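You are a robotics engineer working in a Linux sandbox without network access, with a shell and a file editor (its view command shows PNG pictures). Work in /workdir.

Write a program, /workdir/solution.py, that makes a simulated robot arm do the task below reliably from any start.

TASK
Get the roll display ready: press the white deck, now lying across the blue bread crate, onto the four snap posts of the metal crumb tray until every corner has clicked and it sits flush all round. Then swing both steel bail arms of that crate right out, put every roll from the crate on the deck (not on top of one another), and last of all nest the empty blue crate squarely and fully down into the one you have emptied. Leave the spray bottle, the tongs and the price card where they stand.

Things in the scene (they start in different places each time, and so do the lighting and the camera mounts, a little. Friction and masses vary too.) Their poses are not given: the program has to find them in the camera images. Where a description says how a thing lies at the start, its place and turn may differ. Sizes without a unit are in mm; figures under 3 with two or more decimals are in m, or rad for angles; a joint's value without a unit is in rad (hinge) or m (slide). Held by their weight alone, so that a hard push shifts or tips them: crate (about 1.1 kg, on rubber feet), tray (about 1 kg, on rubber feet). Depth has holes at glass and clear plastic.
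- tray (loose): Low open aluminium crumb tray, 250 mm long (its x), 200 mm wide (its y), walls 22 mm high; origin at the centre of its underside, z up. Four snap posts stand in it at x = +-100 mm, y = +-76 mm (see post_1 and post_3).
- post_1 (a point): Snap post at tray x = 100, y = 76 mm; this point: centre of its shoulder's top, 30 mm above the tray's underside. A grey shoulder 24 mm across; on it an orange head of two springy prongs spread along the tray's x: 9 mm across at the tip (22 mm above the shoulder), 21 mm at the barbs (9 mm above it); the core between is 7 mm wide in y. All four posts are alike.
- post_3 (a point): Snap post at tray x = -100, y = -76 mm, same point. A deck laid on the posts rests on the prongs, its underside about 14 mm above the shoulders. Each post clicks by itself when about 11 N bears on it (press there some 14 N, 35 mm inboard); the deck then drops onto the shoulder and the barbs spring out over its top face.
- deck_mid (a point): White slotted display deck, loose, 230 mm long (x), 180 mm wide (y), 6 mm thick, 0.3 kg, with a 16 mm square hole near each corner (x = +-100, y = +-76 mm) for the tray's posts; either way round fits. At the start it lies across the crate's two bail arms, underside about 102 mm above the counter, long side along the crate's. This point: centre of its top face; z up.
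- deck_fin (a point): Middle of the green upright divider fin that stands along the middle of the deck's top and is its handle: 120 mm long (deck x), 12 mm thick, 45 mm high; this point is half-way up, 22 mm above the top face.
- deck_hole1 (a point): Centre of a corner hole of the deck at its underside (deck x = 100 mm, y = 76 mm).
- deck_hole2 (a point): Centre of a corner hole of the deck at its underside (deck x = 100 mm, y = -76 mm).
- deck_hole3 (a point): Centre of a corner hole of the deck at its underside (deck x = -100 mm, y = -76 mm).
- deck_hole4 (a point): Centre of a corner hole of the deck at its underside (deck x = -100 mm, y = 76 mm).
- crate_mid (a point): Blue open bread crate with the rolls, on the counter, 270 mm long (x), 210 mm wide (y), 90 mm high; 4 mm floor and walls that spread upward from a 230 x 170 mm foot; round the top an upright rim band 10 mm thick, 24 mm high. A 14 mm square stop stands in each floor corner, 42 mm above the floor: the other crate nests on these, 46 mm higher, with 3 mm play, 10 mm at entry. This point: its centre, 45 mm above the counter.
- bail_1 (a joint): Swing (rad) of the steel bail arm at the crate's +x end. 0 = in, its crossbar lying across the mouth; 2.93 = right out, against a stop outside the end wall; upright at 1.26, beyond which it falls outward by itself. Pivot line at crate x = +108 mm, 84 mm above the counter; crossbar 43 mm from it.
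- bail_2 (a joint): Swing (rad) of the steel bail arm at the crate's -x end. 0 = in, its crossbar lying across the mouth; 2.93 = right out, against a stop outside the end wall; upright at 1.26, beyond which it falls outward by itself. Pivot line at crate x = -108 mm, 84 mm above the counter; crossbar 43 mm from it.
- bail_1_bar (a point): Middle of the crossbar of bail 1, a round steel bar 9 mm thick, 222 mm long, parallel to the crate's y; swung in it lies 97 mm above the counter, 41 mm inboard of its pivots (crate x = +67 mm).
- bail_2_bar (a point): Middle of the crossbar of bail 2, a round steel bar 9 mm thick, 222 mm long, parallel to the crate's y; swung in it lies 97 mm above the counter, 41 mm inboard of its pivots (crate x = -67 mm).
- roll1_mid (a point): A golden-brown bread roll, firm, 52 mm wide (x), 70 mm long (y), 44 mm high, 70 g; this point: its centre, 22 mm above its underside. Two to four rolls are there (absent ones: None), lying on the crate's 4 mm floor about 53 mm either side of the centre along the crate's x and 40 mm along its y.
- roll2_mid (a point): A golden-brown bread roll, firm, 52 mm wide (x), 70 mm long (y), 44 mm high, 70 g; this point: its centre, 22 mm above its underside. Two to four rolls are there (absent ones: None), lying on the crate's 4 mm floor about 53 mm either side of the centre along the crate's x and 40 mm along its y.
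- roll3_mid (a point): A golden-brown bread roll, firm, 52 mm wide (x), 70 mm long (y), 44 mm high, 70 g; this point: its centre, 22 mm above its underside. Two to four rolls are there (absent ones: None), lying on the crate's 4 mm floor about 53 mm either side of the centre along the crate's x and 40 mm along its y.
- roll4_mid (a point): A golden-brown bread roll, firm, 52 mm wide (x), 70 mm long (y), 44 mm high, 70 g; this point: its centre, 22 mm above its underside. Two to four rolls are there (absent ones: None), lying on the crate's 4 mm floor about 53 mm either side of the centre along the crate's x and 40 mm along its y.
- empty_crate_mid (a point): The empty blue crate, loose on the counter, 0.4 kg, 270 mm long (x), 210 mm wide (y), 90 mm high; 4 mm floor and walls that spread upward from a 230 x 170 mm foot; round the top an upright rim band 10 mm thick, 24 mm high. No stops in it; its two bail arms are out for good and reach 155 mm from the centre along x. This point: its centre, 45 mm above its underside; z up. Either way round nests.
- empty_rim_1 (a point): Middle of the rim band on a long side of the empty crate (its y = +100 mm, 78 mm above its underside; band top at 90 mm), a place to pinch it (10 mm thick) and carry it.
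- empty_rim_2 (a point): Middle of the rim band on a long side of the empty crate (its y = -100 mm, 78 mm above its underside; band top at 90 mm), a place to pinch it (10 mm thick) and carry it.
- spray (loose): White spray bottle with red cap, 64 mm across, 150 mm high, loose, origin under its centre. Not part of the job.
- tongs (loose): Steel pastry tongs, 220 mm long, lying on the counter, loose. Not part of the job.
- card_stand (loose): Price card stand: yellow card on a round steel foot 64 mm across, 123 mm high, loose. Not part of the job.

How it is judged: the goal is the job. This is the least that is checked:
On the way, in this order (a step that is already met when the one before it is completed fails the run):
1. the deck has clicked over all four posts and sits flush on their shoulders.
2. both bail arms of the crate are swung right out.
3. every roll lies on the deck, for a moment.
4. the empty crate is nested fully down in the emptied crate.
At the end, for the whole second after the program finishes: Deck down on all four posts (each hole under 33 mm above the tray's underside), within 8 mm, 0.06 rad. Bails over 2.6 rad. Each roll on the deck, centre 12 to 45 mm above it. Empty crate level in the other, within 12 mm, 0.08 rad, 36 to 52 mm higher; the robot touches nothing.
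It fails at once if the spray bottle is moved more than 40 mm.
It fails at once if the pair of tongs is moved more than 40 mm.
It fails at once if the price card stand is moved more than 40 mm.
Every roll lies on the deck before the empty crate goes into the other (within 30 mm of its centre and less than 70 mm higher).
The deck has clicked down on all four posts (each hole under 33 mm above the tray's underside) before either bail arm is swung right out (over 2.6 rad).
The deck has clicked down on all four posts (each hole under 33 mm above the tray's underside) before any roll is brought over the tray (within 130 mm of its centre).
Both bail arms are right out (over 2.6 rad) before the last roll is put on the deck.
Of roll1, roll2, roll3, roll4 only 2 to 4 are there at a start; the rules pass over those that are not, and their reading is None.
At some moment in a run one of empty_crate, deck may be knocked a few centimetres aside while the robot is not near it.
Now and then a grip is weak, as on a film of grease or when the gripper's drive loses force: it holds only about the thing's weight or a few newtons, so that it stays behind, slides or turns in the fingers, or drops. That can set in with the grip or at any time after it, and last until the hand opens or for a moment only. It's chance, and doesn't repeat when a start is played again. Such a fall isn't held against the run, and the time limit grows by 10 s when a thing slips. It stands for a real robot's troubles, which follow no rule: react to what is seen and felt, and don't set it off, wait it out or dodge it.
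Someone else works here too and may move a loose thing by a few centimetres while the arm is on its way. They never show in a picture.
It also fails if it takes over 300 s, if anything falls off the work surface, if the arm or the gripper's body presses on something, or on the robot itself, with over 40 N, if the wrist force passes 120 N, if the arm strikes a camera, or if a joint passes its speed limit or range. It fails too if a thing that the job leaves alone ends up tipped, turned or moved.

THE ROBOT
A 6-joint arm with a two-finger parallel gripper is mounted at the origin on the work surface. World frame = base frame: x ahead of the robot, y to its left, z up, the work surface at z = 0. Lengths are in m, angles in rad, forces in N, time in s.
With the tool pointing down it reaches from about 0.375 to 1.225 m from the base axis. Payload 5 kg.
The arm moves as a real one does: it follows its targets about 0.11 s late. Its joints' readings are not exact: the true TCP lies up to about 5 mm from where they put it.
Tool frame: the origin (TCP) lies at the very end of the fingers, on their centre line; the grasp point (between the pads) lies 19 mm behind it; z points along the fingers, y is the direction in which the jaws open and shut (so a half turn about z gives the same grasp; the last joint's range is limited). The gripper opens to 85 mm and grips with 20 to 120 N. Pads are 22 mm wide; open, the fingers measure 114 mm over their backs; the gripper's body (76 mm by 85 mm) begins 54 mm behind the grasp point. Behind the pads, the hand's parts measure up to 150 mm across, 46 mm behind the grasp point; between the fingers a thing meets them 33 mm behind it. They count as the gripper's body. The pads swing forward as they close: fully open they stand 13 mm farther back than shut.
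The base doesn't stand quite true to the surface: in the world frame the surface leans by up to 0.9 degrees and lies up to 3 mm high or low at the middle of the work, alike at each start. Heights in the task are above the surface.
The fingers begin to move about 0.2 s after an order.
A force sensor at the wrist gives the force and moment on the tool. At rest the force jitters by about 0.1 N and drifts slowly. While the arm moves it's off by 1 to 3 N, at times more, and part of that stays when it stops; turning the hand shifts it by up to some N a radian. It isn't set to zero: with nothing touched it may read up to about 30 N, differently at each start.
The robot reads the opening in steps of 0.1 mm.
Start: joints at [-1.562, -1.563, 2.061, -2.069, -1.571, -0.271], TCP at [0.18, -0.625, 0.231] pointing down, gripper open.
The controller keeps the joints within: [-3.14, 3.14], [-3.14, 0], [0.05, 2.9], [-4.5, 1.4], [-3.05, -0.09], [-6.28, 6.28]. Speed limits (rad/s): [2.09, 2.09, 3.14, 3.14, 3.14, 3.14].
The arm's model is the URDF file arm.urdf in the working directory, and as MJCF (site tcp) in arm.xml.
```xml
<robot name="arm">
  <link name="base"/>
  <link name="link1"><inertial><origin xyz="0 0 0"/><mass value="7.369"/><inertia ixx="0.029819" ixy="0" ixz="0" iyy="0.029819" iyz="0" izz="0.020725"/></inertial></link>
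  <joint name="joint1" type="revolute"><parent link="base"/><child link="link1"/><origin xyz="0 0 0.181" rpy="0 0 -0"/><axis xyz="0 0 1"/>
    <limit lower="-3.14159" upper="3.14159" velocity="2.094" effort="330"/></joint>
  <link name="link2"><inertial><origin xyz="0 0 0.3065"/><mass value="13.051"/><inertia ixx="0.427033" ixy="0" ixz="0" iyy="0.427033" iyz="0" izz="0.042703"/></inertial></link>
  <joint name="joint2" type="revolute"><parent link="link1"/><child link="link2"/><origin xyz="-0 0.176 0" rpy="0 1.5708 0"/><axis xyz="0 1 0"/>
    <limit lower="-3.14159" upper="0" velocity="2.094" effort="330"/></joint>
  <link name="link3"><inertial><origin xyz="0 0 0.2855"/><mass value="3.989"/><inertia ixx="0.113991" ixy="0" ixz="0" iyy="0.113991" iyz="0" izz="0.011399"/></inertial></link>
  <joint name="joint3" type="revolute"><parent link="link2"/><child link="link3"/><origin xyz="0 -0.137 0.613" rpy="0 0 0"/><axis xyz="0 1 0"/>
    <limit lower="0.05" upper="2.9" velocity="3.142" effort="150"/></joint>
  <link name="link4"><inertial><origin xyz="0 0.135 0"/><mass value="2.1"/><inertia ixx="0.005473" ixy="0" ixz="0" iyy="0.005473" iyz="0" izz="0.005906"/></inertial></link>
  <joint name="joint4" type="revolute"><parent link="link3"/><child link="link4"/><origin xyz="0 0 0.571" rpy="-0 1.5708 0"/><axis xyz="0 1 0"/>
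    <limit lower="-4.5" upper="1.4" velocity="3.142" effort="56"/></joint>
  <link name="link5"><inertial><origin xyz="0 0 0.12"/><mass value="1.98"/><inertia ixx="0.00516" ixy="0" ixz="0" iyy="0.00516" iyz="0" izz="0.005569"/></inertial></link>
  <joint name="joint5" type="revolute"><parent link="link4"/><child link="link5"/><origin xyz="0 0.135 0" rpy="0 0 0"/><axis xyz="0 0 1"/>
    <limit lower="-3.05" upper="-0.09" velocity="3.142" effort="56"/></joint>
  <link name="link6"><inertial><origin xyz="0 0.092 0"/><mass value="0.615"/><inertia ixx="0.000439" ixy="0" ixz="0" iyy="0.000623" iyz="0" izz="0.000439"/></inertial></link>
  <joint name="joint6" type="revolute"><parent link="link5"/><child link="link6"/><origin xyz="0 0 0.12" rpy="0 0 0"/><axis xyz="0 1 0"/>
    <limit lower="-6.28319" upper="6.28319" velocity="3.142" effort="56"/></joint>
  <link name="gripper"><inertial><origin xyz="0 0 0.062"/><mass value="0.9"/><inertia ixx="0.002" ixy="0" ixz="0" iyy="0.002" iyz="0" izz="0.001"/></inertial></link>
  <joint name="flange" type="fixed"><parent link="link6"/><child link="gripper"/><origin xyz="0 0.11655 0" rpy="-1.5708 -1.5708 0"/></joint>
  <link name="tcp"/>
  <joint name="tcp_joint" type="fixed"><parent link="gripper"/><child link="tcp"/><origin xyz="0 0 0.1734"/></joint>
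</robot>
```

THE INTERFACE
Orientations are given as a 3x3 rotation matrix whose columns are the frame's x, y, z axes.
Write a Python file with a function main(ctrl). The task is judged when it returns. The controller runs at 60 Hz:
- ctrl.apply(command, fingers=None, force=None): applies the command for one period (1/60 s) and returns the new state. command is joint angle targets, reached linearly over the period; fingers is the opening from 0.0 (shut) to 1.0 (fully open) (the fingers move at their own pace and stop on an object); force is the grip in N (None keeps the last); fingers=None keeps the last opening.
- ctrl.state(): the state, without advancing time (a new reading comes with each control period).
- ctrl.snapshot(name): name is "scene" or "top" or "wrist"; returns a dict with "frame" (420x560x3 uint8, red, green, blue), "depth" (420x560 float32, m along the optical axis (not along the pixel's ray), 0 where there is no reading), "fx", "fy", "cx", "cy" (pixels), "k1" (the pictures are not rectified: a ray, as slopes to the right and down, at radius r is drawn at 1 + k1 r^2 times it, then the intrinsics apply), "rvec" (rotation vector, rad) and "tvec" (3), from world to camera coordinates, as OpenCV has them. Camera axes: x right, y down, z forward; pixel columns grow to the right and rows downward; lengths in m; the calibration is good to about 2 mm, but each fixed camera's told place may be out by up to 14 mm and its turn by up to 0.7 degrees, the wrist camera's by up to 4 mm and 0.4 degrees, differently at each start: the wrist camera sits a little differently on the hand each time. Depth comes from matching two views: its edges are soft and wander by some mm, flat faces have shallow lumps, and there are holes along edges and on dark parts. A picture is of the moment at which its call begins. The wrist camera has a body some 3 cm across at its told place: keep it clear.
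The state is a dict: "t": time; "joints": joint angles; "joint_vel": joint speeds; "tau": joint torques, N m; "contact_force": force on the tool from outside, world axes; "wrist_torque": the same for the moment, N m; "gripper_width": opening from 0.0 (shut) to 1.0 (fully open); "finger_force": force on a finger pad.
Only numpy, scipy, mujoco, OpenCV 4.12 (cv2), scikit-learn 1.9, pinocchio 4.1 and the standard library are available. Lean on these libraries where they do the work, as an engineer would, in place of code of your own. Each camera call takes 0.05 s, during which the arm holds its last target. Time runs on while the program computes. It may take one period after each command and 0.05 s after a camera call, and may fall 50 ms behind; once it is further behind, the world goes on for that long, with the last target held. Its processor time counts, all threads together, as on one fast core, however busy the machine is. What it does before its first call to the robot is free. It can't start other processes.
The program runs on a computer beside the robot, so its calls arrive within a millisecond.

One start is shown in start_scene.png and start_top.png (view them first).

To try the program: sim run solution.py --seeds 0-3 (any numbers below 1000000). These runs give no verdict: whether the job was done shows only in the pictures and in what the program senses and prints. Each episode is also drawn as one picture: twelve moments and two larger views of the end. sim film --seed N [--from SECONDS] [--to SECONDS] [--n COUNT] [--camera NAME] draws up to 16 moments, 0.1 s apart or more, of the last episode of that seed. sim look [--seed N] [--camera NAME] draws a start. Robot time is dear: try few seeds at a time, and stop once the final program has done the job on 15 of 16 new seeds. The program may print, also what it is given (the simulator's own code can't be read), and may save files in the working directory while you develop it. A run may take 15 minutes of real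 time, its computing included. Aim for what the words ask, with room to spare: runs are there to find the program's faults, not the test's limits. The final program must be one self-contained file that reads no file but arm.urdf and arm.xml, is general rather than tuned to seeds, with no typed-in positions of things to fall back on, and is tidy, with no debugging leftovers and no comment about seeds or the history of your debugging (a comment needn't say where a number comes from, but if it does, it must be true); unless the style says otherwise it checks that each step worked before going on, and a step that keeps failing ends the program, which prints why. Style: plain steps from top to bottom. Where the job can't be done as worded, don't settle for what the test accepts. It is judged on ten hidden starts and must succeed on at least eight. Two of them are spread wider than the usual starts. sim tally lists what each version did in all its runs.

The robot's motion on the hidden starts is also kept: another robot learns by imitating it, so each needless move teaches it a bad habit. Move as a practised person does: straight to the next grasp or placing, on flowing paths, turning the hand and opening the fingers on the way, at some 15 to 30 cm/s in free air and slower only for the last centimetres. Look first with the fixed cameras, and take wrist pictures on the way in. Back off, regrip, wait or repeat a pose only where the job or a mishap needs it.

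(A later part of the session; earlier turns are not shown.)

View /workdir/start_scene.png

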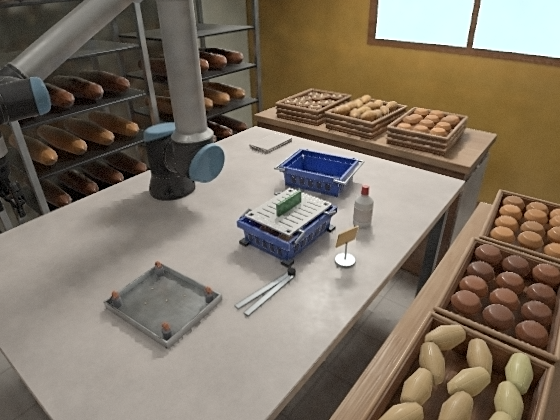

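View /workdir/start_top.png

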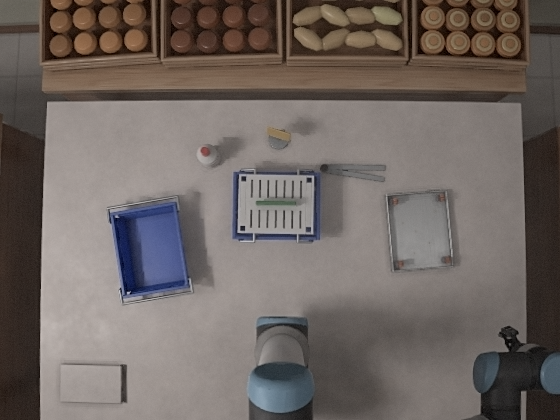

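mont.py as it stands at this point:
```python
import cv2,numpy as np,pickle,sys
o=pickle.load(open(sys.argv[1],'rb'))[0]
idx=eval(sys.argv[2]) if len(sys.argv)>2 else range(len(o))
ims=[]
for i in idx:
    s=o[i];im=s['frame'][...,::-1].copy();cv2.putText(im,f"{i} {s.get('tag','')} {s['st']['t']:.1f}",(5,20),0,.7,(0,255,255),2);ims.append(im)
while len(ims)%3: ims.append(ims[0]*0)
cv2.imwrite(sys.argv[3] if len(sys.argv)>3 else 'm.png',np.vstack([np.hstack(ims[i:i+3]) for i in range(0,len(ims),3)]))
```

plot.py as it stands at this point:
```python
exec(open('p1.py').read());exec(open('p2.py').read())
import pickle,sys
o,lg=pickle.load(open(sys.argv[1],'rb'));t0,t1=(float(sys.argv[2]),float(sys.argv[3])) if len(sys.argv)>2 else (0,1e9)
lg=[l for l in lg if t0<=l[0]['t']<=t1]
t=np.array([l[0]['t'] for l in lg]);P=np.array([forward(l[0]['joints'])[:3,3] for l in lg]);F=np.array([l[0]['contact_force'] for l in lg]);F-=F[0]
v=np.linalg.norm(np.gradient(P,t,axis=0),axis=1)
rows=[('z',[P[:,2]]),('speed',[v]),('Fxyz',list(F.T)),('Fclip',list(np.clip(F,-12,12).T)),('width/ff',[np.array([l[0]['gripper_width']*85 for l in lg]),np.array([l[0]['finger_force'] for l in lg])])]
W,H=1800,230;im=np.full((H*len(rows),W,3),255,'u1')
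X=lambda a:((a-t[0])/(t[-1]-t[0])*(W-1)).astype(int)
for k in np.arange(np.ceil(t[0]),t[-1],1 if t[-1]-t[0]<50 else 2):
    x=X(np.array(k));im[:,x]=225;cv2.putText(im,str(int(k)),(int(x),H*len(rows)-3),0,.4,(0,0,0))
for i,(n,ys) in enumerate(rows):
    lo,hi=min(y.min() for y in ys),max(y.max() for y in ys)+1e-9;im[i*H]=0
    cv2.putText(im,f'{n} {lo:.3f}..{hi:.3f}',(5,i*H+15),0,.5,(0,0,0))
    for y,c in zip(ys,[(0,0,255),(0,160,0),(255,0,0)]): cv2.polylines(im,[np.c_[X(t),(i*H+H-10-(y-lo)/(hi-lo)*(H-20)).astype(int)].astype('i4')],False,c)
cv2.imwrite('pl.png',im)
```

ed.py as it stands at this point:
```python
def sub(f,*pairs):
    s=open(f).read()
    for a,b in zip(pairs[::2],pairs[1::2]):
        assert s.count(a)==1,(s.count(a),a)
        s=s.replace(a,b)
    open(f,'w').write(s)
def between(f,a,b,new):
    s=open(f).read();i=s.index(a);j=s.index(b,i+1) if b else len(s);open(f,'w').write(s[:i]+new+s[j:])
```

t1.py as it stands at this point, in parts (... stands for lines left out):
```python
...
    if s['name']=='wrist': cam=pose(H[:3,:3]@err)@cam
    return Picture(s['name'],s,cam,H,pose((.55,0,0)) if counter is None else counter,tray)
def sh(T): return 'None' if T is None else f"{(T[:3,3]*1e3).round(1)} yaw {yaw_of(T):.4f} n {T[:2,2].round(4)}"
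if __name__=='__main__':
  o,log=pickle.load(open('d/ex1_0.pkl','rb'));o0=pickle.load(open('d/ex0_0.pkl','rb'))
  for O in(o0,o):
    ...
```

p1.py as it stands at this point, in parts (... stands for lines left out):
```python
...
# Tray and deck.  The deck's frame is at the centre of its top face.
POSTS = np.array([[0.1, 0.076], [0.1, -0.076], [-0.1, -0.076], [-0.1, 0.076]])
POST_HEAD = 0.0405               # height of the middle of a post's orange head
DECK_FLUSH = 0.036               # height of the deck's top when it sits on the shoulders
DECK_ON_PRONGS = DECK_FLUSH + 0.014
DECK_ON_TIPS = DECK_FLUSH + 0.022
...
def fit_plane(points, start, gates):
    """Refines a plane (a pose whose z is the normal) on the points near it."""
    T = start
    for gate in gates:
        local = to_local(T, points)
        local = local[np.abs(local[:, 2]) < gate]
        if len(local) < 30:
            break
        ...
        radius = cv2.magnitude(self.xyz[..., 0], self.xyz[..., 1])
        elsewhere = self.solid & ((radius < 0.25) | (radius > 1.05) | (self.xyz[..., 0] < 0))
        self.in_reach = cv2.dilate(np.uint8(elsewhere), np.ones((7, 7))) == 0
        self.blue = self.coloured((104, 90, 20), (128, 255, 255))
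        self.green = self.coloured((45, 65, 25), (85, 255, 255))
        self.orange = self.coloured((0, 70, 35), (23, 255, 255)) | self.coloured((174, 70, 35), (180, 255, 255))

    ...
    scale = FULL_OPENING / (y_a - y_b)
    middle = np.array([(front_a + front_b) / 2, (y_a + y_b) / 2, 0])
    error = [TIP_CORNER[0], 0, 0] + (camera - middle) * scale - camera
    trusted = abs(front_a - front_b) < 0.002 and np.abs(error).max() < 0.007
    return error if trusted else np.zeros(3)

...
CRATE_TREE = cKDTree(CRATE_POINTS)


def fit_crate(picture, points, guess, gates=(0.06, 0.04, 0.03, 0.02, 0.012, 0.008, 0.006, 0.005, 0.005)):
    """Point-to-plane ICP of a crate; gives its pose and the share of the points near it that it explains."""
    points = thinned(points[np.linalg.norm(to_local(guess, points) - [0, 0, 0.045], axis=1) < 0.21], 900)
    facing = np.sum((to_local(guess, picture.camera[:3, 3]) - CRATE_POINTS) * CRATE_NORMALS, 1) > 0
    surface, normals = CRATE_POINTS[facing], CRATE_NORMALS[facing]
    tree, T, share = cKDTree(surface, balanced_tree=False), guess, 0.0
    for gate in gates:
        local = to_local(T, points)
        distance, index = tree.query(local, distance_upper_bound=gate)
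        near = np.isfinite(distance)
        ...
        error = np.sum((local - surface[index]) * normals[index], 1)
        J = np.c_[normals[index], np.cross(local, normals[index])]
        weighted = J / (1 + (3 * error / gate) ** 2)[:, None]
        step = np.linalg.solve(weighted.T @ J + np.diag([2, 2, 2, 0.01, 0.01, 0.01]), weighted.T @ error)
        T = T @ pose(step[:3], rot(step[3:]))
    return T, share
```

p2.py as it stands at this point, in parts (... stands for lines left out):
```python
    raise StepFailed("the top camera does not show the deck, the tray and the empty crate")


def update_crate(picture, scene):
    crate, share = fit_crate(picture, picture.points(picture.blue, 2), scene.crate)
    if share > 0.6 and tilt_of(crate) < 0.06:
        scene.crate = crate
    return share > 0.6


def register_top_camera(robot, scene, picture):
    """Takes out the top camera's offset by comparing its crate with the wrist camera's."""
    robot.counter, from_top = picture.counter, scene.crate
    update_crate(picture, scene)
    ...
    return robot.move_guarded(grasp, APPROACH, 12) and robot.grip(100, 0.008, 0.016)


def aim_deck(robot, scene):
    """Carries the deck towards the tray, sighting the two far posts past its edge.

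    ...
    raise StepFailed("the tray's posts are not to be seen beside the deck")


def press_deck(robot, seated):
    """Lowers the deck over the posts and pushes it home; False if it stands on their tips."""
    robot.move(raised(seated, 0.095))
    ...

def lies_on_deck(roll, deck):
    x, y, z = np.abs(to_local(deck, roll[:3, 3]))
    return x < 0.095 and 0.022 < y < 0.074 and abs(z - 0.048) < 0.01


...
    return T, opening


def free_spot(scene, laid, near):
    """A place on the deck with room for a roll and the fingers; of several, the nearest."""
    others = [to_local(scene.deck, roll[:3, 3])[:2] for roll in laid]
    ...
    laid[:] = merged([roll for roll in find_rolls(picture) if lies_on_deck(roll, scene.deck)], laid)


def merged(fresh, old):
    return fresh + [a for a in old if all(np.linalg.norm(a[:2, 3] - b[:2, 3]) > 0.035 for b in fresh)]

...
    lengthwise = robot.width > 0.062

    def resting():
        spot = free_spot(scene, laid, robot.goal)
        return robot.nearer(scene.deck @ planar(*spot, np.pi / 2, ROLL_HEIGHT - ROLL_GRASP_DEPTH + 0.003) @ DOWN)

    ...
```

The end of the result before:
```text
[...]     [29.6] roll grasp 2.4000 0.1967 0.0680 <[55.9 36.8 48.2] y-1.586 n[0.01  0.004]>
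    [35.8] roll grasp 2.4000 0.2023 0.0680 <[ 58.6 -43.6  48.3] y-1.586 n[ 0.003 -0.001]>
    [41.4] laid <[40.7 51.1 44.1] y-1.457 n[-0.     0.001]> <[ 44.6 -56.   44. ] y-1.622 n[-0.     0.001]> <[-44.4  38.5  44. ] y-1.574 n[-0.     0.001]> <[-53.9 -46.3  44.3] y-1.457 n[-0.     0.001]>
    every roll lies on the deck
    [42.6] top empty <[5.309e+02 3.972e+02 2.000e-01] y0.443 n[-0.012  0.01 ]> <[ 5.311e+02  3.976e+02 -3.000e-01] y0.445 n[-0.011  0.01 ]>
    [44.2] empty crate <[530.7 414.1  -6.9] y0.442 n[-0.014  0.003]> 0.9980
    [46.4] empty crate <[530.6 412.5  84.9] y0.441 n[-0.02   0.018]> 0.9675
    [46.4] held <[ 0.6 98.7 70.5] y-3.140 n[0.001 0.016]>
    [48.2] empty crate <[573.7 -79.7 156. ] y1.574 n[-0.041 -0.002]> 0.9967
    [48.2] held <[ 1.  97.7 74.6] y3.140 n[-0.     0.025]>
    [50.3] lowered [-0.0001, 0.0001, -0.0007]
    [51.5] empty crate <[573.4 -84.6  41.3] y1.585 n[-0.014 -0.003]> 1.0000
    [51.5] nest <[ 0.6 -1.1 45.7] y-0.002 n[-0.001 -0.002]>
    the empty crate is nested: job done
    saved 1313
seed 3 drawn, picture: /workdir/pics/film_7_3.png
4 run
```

```bash
cd /workdir; cat > t2.py <<'E'
exec(open('t1.py').read().split("if __name__")[0])
ims=[]
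for k in (5174,37881,8272,1313,11798):
    o,_=pickle.load(open(f'd/r{k}.pkl','rb'));t=mk(o[1]);e=mount_error(mk(o[0]))
    g=cv2.inRange(t.hsv,(35,40,25),(90,255,255))>0;g&=t.in_reach
    print(k,e*1e3,[(len(b[0]),t.valid[b].sum(),np.median(t.hsv[b],0),t.xyz[b].mean(0)) for b in blobs(g,10)], [(len(b[0])) for b in blobs(t.green,1)],sh(find_deck(t)))
    b=max(blobs(g,10),key=lambda b:len(b[0]));r,c=int(b[0].mean()),int(b[1].mean())
    ims.append(np.vstack([cv2.resize(x[r-60:r+60,c-60:c+60],None,fx=3,fy=3,interpolation=0) for x in (t.frame[...,::-1],np.dstack([t.blue,t.green,t.solid]).astype('u1')*255)]))
cv2.imwrite('m.png',np.hstack(ims))
o,_=pickle.load(open(f'd/r1313.pkl','rb'));p=mk(o[2],mount_error(mk(o[0])));T,s=fit_crate(p,p.points(p.blue,2),planar(.5732,-.1038,1.595,.0056));print(sh(T),s)
E
python t2.py; python mont.py d/r1313.pkl "[2,3,4,5,6,7,16,17,18,21,22,23]" m2.png; python plot.py d/r1313.pkl
```

View /workdir/m.png

View /workdir/m2.png

View /workdir/pl.png

```text
5174 [ 4.9591 -1.0225  3.4561] [(160, np.int64(141), array([ 67.,  58., 102.]), array([ 0.5545, -0.0839,  0.3286], dtype=float32))] [1, 2, 1] None
37881 [4.275  2.8592 2.9464] [(169, np.int64(168), array([ 64.,  59., 104.]), array([ 0.5168, -0.0595,  0.1444], dtype=float32))] [6, 2, 4, 14] None
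8272 [ 5.6274 -0.4101  1.7825] [(157, np.int64(149), array([64., 61., 82.]), array([ 0.6295, -0.0235,  0.2297], dtype=float32))] [24, 3, 10, 3] None
1313 [2.2261 0.0307 4.1056] [(188, np.int64(187), array([ 67.,  63., 105.]), array([ 0.5661, -0.099 ,  0.1498], dtype=float32))] [1, 1, 79] [ 567.9 -108.6  113.8] yaw 1.5938 n [-0.0497 -0.0304]
11798 [-0.0423 -0.7593  0.5816] [(175, np.int64(166), array([67., 64., 90.]), array([0.5297, 0.0852, 0.2141], dtype=float32))] [60, 14] [534.8  97.9 103.6] yaw 1.4938 n [0.001  0.0189]
[569.6 -83.4   7.4] yaw 1.5982 n [ 0.0403 -0.0623] 0.9575878064943671
```

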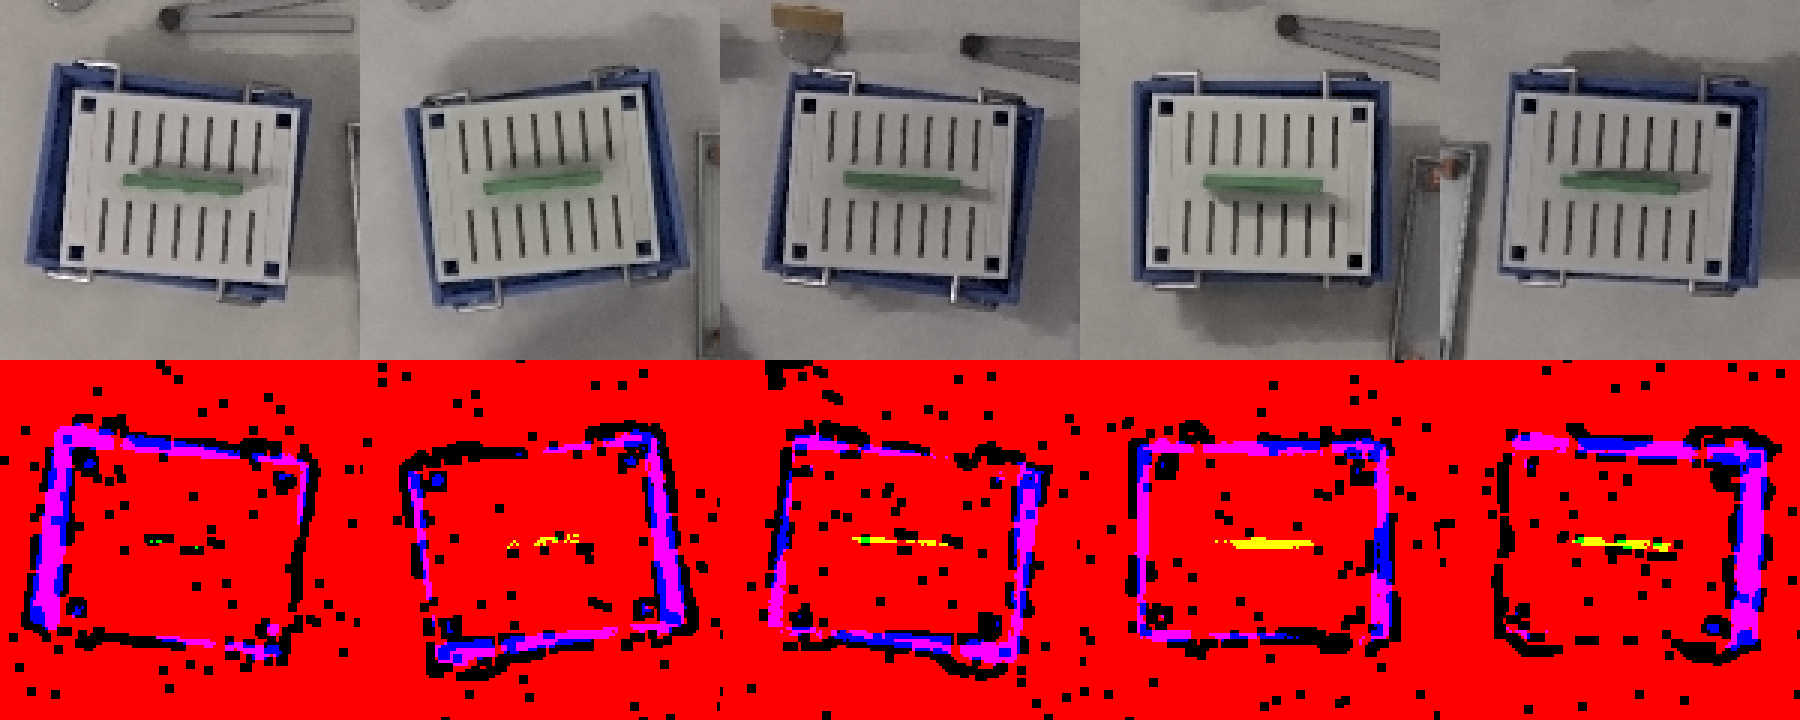

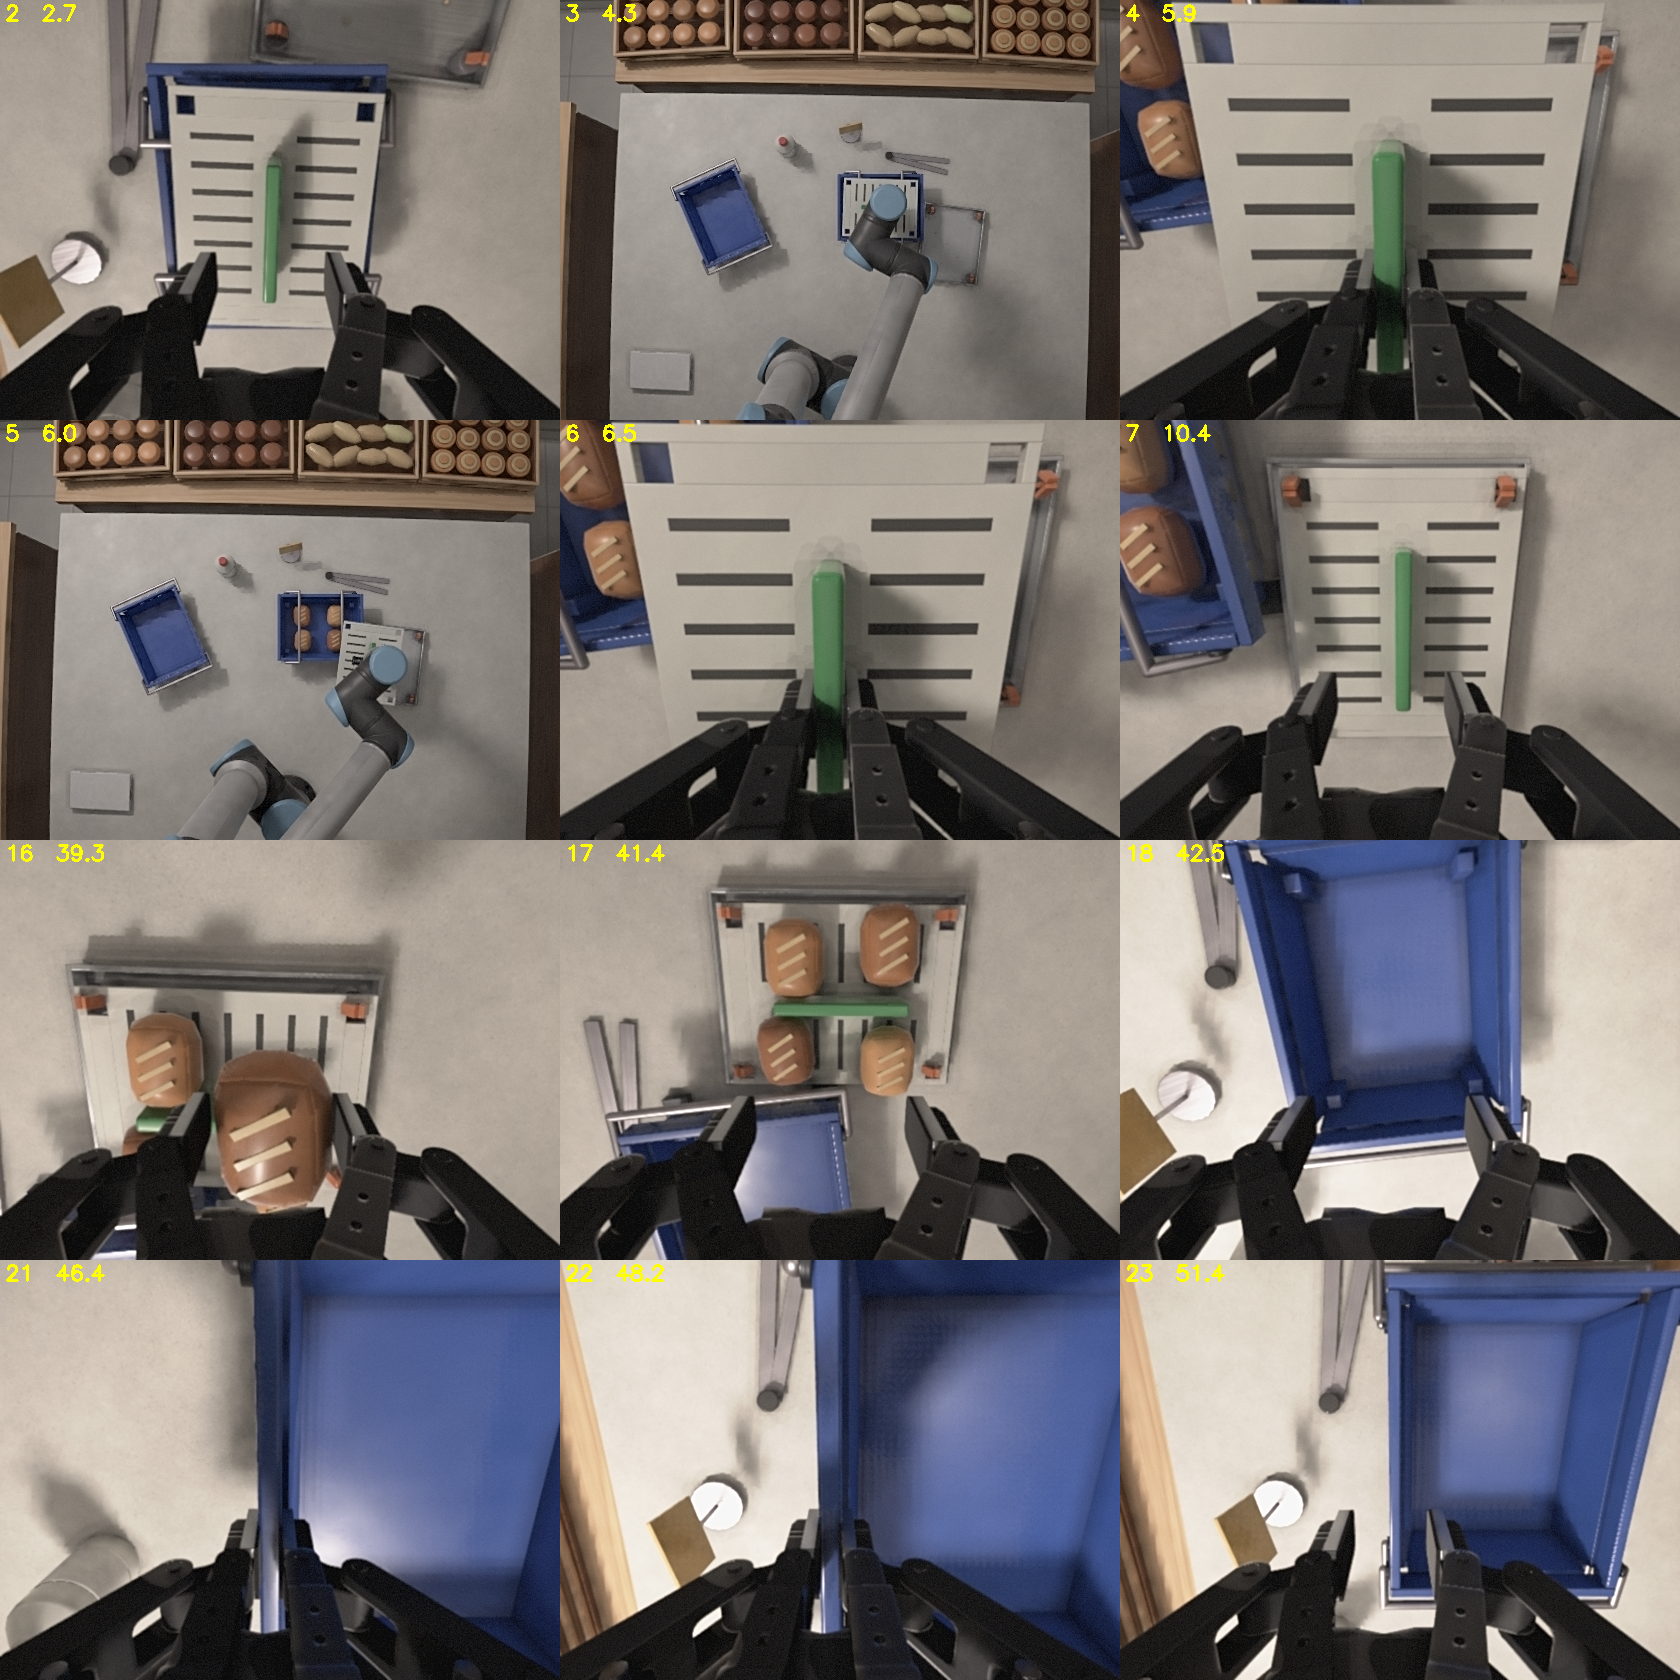

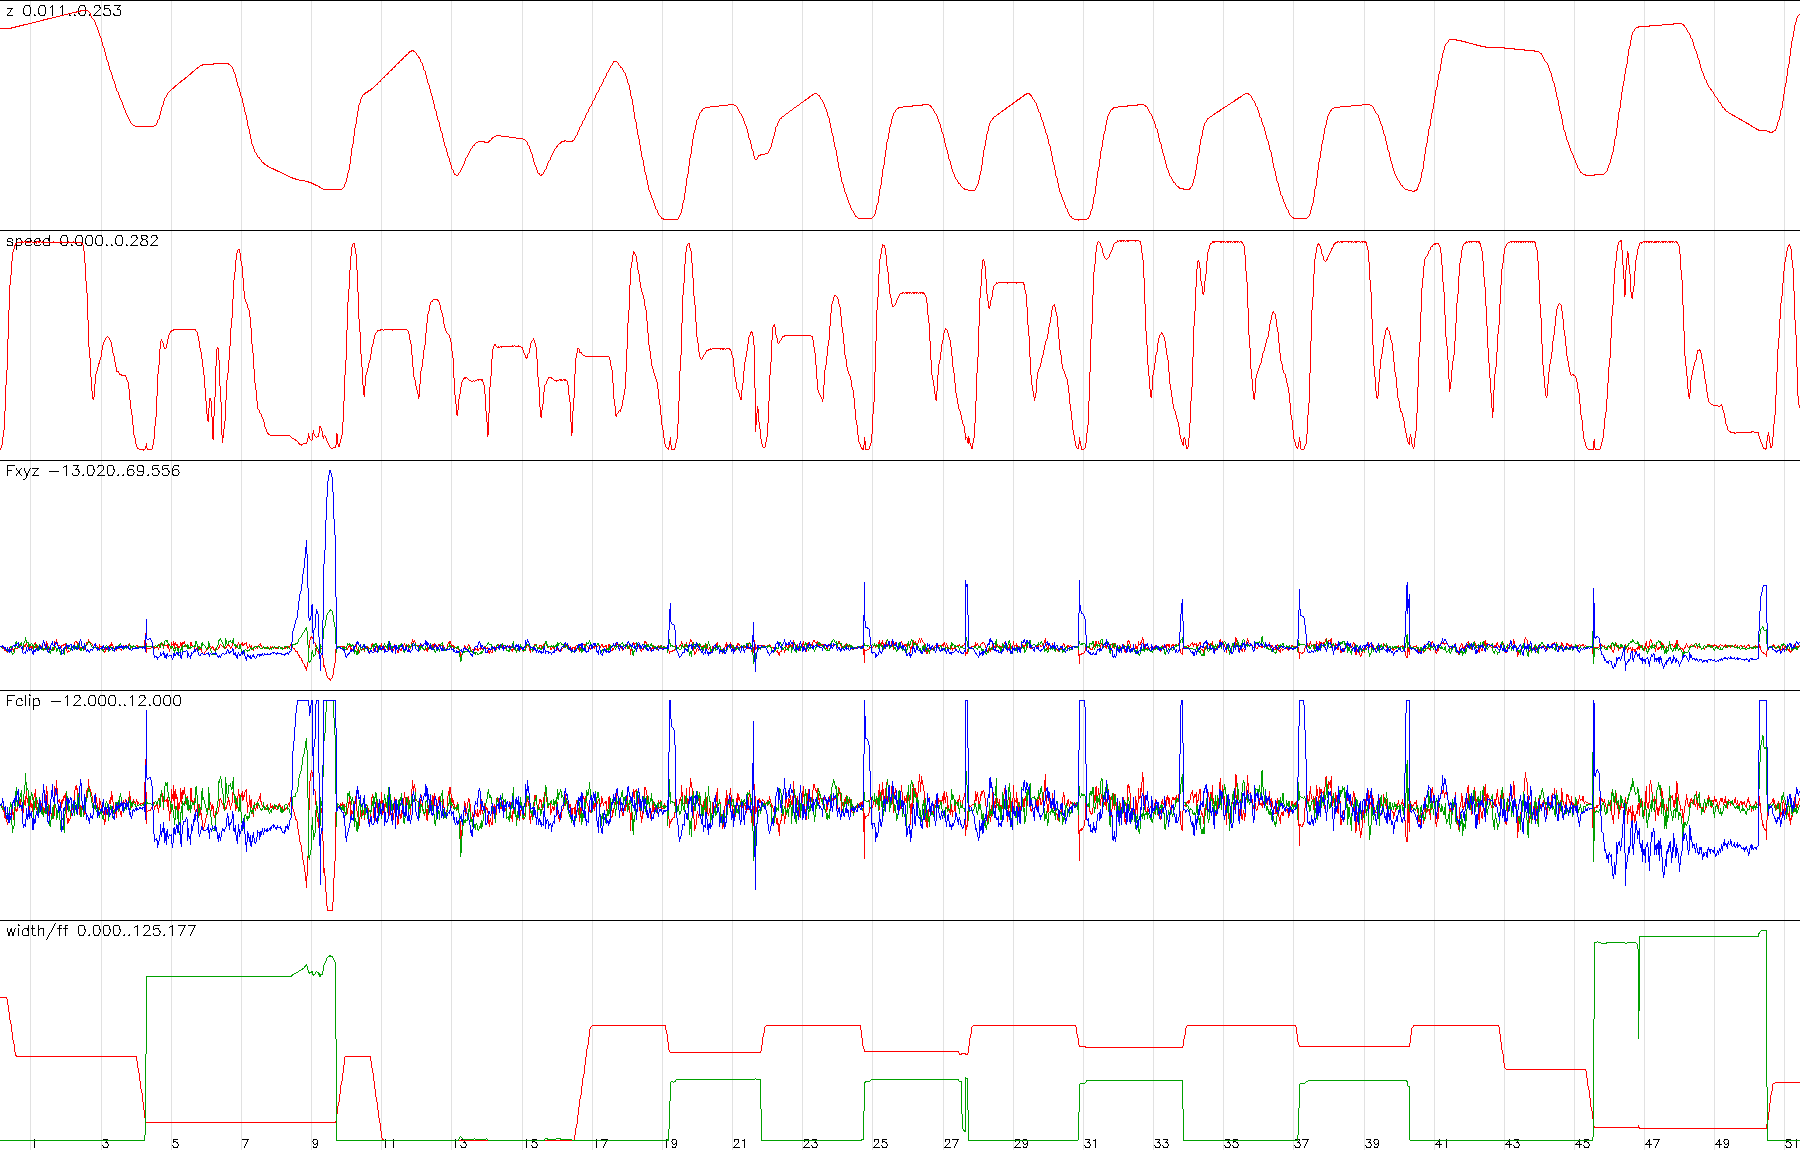

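```bash
cd /workdir; python - <<'E'
from ed import *
sub('p1.py',
'self.coloured((104, 90, 20), (128, 255, 255))','self.coloured((104, 70, 20), (128, 255, 255))',
'self.coloured((45, 65, 25), (85, 255, 255))','self.coloured((45, 65 if name == "wrist" else 35, 35), (85, 255, 255))',
'np.abs(error).max() < 0.007','np.abs(error).max() < 0.008',
'''def fit_crate(picture, points, guess, gates=(0.06, 0.04, 0.03, 0.02, 0.012, 0.008, 0.006, 0.005, 0.005)):
    """Point-to-plane ICP of a crate; gives its pose and the share of the points near it that it explains."""
''','''def fit_crate(picture, points, guess, may_tilt=True):
    """Point-to-plane ICP of a crate; gives its pose and the share of the points near it that it explains."""
    damping = np.diag([2, 2, 2, 0.01, 0.01, 0.01] if may_tilt else [2, 2, 1e3, 1e3, 1e3, 0.01])
''',
'    for gate in gates:\n        local = to_local(T, points)\n        distance','    for gate in (0.06, 0.04, 0.03, 0.02, 0.012, 0.008, 0.006, 0.005, 0.005):\n        local = to_local(T, points)\n        distance',
'np.diag([2, 2, 2, 0.01, 0.01, 0.01]), weighted','damping, weighted')
between('p2.py','def update_crate','def register_top','''def update_crate(picture, scene):
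    """Refits the loaded crate, which stands flat on the counter; tells whether it was seen."""
    crate, share = fit_crate(picture, picture.points(picture.blue, 2), levelled(scene.crate, picture.counter), False)
    if share > 0.6:
        scene.crate = crate
    return share > 0.6


''')
between('p2.py','def aim_deck','def press_deck','''def update_tray(robot, scene, tray):
    if tray is not None:
        scene.tray = robot.tray = tray


def aim_deck(robot, scene):
    """Carries the deck towards the tray, sighting the two far posts past its edge.

    Returns the hand pose at which the deck would sit flush.
    """
    def seated():
        flush = scene.tray @ pose((0, 0, DECK_FLUSH))
        return min((flush @ turn @ np.linalg.inv(held) for turn in (pose(), HALF_TURN)), key=robot.turn_cost)

    held = relative(robot.hand, scene.deck)
    update_tray(robot, scene, find_tray(robot.look("top"), scene.crate, scene.tray))
    side = np.sign(to_local(scene.tray, scene.crate[:3, 3])[1])
    robot.move(at_level(robot.target, max(robot.goal[2], 0.155)), 2 * APPROACH)
    for back, aside in ((0.01, 0.12), (0.01, 0.125), (0.01, 0.15), (0.01, 0.095), (0.035, 0.12), (-0.015, 0.12)):
        above = raised(seated(), 0.134)
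        view = pose(scene.tray[:3, 1] * side * aside - above[:3, 0] * back) @ above
        picture = robot.look_in_passing(view, above)
        deck = see_deck(picture, picture.hand @ held)
        if deck is None or tilt_of(relative(picture.hand, deck)) > 0.4:
            raise Slipped
        held = relative(picture.hand, deck)
        places, areas = post_heads(picture)
        tray = match_posts(places[areas > WHOLE_POST], picture.counter, 0.004, scene.tray)
        log("posts", areas * 1e6, picture.project(to_world(picture.counter, at_height(places, POST_HEAD))).round(), "tray", tray, "was", scene.tray, "held", held)
        if tray is not None:
            update_tray(robot, scene, tray)
            return seated()
        tray = match_posts(places, picture.counter, 0.008, scene.tray)
        update_tray(robot, scene, find_tray(robot.look("top"), scene.crate, scene.tray) if tray is None else tray)
    raise StepFailed("the tray's posts are not to be seen beside the deck")


''')
sub('p1.py','DECK_FLUSH = 0.036 ','WHOLE_POST = 2.8e-4              # least area of a head that is seen whole, from beside the held deck\nDECK_FLUSH = 0.036 ')
between('p2.py','def free_spot','def merged','''def box_distance(offsets, half, radius):
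    """Distance of 2-D offsets from a box with rounded corners; negative inside."""
    outside = np.abs(offsets) - np.subtract(half, radius)
    return np.linalg.norm(np.maximum(outside, 0), axis=-1) + np.minimum(outside.max(-1), 0) - radius


def free_spot(scene, laid, near, width):
    """A place on the deck where roll and fingers clear the fin, posts, bails and other rolls."""
    fin = np.linspace([-0.06, 0.006], [0.06, 0.006], 13)
    bail = np.vstack([np.linspace([0.156, -0.115, 0.08], [0.156, 0.115, 0.08], 24),
                      np.linspace([0.13, -0.115, 0.08], [0.13, 0.115, 0.08], 12)])
    outline = np.array([[0.036 * np.cos(a), 0.028 * np.sin(a), 0] for a in np.arange(16) * np.pi / 8])
    around = np.vstack([to_world(scene.crate, bail), to_world(scene.crate, -bail * [1, 1, -1]),
                        *(to_world(roll, outline * share) for roll in laid for share in (1, 0.5))])
    around = to_local(scene.deck, around)[:, :2]
    obstacles = np.vstack([fin, -fin, POSTS * [0.9, 0.94], around[np.linalg.norm(around, axis=1) < 0.19]])

    spots = np.array(list(itertools.product(np.arange(-29, 30, 2) * 0.003, np.arange(-47, 48, 94 / 24) * 1e-3)))
    offsets = np.float32(obstacles - spots[:, None])
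    half = (0.035, 0.026) if width > 0.062 else (0.026, 0.035)
    room = np.minimum(box_distance(offsets, half, 0.016), box_distance(offsets, (half[0] + 0.022, 0.012), 0)).min(1)
    from_quarter = np.linalg.norm(np.abs(spots) - [0.045, 0.047], axis=1)
    way = np.linalg.norm(spots - to_local(scene.deck, near)[:2], axis=1)
    best = np.argmin(200 * np.maximum(0.0055 - room, 0) + 8 * from_quarter + way)
    log("spot", spots[best], room[best])
    return spots[best]


def note_deck(picture, scene, laid):
    """Follows the deck, should it have been shifted, and notes which rolls are seen lying on it."""
    deck = see_deck(picture, scene.deck)
    if deck is None or tilt_of(deck) > 0.05:
        tray = match_posts(post_heads(picture)[0], picture.counter, 0.006, scene.deck)
        deck = None if tray is None else tray @ pose((0, 0, DECK_FLUSH))
        log("deck by posts", deck, scene.deck)
    if deck is not None and np.linalg.norm(deck[:3, 3] - scene.deck[:3, 3]) < 0.08:
        deck = deck if deck[:3, 0] @ scene.deck[:3, 0] > 0 else deck @ HALF_TURN
        laid[:] = [deck @ relative(scene.deck, roll) for roll in laid]
        scene.deck = deck
    laid[:] = merged([roll for roll in find_rolls(picture) if lies_on_deck(roll, scene.deck)], laid)


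''')
sub('p2.py','free_spot(scene, laid, robot.goal)','free_spot(scene, laid, robot.goal[:3], robot.width)',
'return x < 0.095 and 0.022 < y < 0.074 and abs(z - 0.048) < 0.01','return x < 0.1 and y < 0.074 and abs(z - 0.048) < 0.01')
E
cat > t3.py <<'E'
exec(open('t1.py').read().split("if __name__")[0]);exec(open('p2.py').read())
def log(*a): print('   ',*[sh(x) if getattr(x,'shape',0)==(4,4) else x for x in a])
class C:
    def __init__(s,o): s.o=o;s.i=0
    def state(s): return s.o[s.i]['st']
    def snapshot(s,n): s.i=min(s.i+1,len(s.o)-1);return s.o[s.i-1]
for k in (5174,37881,8272,1313,11798):
    o,_=pickle.load(open(f'd/r{k}.pkl','rb'));r=Robot(C(o));t=time.process_time();sc=survey(r);print(k,round(time.process_time()-t,3),'tray',sh(sc.tray),'empty',sh(sc.empty_crate),len(sc.tall_things))
    if len(o)>10:
        A=[];b=[]
        for i,s in enumerate(o[2:-4]):
            if s['name']!='wrist':continue
            p=mk(s,r.mount_shift,r.counter,sc.tray)
            if np.linalg.norm(p.hand[:2,3]-sc.crate[:2,3])<.1 and update_crate(p,sc):
                print(i+2,sh(sc.crate),round(yaw_of(p.hand),2));A.append(np.c_[np.eye(2),-p.hand[:2,:2]]);b.append(sc.crate[:2,3])
        print('resid mount',np.linalg.lstsq(np.vstack(A),np.concatenate(b),rcond=None)[0][2:]*1e3)
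        i=7 if k==1313 else 5;p=mk(o[i],r.mount_shift);sc.deck=see_deck(p,sc.tray);laid=[]
        for _ in range(4):
            t=time.process_time();s=free_spot(sc,laid,sc.crate[:3,3],.052);laid.append(sc.deck@planar(*s,np.pi/2));
        print(time.process_time()-t)
        p=mk(o[-1],r.mount_shift);m=(p.height>.08)&(p.hsv[...,1]>80)&(p.hsv[...,0]<40)&(p.depth>.17);print('card hsv',np.percentile(p.hsv[m],[5,50,95],axis=0))
        p=mk(o[7 if k!=1313 else 9],r.mount_shift);m=(abs(p.height-.04)<.01)&(p.hsv[...,1]>60)&(p.hsv[...,0]<40)&(p.depth>.17);print('roll hsv',np.percentile(p.hsv[m],[5,50,95],axis=0))
E
OMP_NUM_THREADS=1 python t3.py
```

```text
    top crate [574.5 -82.9  -1.6] yaw 1.4135 n [-0.0113 -0.0007] deck [568.1 -96.1 106.3] yaw 1.4815 n [-0.0113 -0.0007] mount [ 0.005  -0.001   0.0035]
5174 0.072 tray [ 520.6 -390.2   -2.4] yaw 0.0333 n [-0.0113 -0.0007] empty [428.1 401.6  -2.9] yaw 2.6693 n [-0.0113 -0.0007] 145
    top crate [514.3 -66.3  -0.2] yaw 1.7089 n [-0.0103 -0.0085] deck [519.  -60.1 107.9] yaw 1.6515 n [-0.0103 -0.0085] mount [0.0043 0.0029 0.0029]
37881 0.052 tray [ 448.8 -333.4   -3.1] yaw 3.1084 n [-0.0103 -0.0085] empty [407.2 406.4   2.7] yaw 2.0500 n [-0.0103 -0.0085] 184
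    top crate [639.2 -30.7  11.2] yaw 1.4403 n [-0.0204 -0.001 ] deck [640.9 -26.1 119.2] yaw 1.5127 n [-0.0204 -0.001 ] mount [ 0.0056 -0.0004  0.0018]
8272 0.045 tray [ 526.  -348.5    8.5] yaw 3.0040 n [-0.0204 -0.001 ] empty [433.7 287.9   7.3] yaw 0.5195 n [-0.0204 -0.001 ] 154
    top crate [ 574.7 -103.9    5.6] yaw 1.5949 n [-0.0123  0.0097] deck [ 568.3 -101.   113.5] yaw 1.5453 n [-0.0123  0.0097] mount [0.0022 0.     0.0041]
1313 0.044 tray [ 475.6 -363.6    6.9] yaw -0.1091 n [-0.0123  0.0097] empty [530.9 397.6   0.2] yaw 0.4426 n [-0.0123  0.0097] 91
2 [574.  -84.9  -4.6] yaw 1.5927 n [-0.016  -0.0036] -1.55
8 [571.8 -83.5  -4.3] yaw 1.5922 n [-0.0072  0.0021] 1.57
9 [573.4 -84.   -4.5] yaw 1.5914 n [-0.0089 -0.0043] 0.05
11 [573.  -83.   -3.3] yaw 1.5866 n [ 0.0066 -0.0068] -0.03
13 [573.1 -83.9  -4.7] yaw 1.5863 n [-0.014   0.0036] -0.03
15 [572.8 -83.2  -4.4] yaw 1.5852 n [-0.0051 -0.0025] -0.02
18 [573.  -85.1  -4.4] yaw 1.5885 n [-0.0164 -0.0025] -1.67
resid mount [-0.5885  0.8516]
    spot [ 0.045 -0.047] 0.006000001132488247
    spot [-0.045  0.047] 0.006000001132488247
    spot [0.045 0.047] 0.006000001132488247
    spot [-0.057 -0.047] 0.00331863775849342
0.017484797000000052
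card hsv [[ 16.  84. 107.]
 [ 17.  95. 116.]
 [ 18. 116. 127.]]
roll hsv [[  7.  66. 107.]
 [ 12. 101. 176.]
 [ 17. 117. 213.]]
    top crate [541.7  75.5  -7.9] yaw 1.4943 n [-0.0128  0.002 ] deck [534.6  89.3 100. ] yaw 1.4780 n [-0.0128  0.002 ] mount [-0.     -0.0008  0.0006]
11798 0.046 tray [473.1 363.4  -9.3] yaw -0.1409 n [-0.0128  0.002 ] empty [ 555.6 -392.1   -6.8] yaw 2.7318 n [-0.0128  0.002 ] 193
2 [539.5  78.4  -6.3] yaw 1.5003 n [-0.0115 -0.0006] -1.64
6 [539.3  78.1  -5.9] yaw 1.4995 n [-0.0117 -0.0006] -1.61
7 [541.7  78.9  -6. ] yaw 1.4980 n [-0.0101 -0.0012] -0.1
9 [540.5  79.3  -5.6] yaw 1.4964 n [-0.0018  0.    ] 0.03
12 [540.8  80.5  -5.8] yaw 1.4991 n [-0.0101  0.0006] 1.43
resid mount [-1.1769 -0.4567]
    spot [-0.045  0.047] 0.006000001132488247
    spot [0.045 0.047] 0.006000001132488247
    spot [-0.045 -0.047] 0.006000001132488247
    spot [ 0.045 -0.047] 0.006000001132488247
0.01588213599999988
card hsv [[ 21.  91. 155.]
 [ 22. 107. 162.]
 [ 22. 115. 200.]]
roll hsv [[  6.   66.  104. ]
 [ 12.  100.  173. ]
 [ 17.  114.  210.7]]
```

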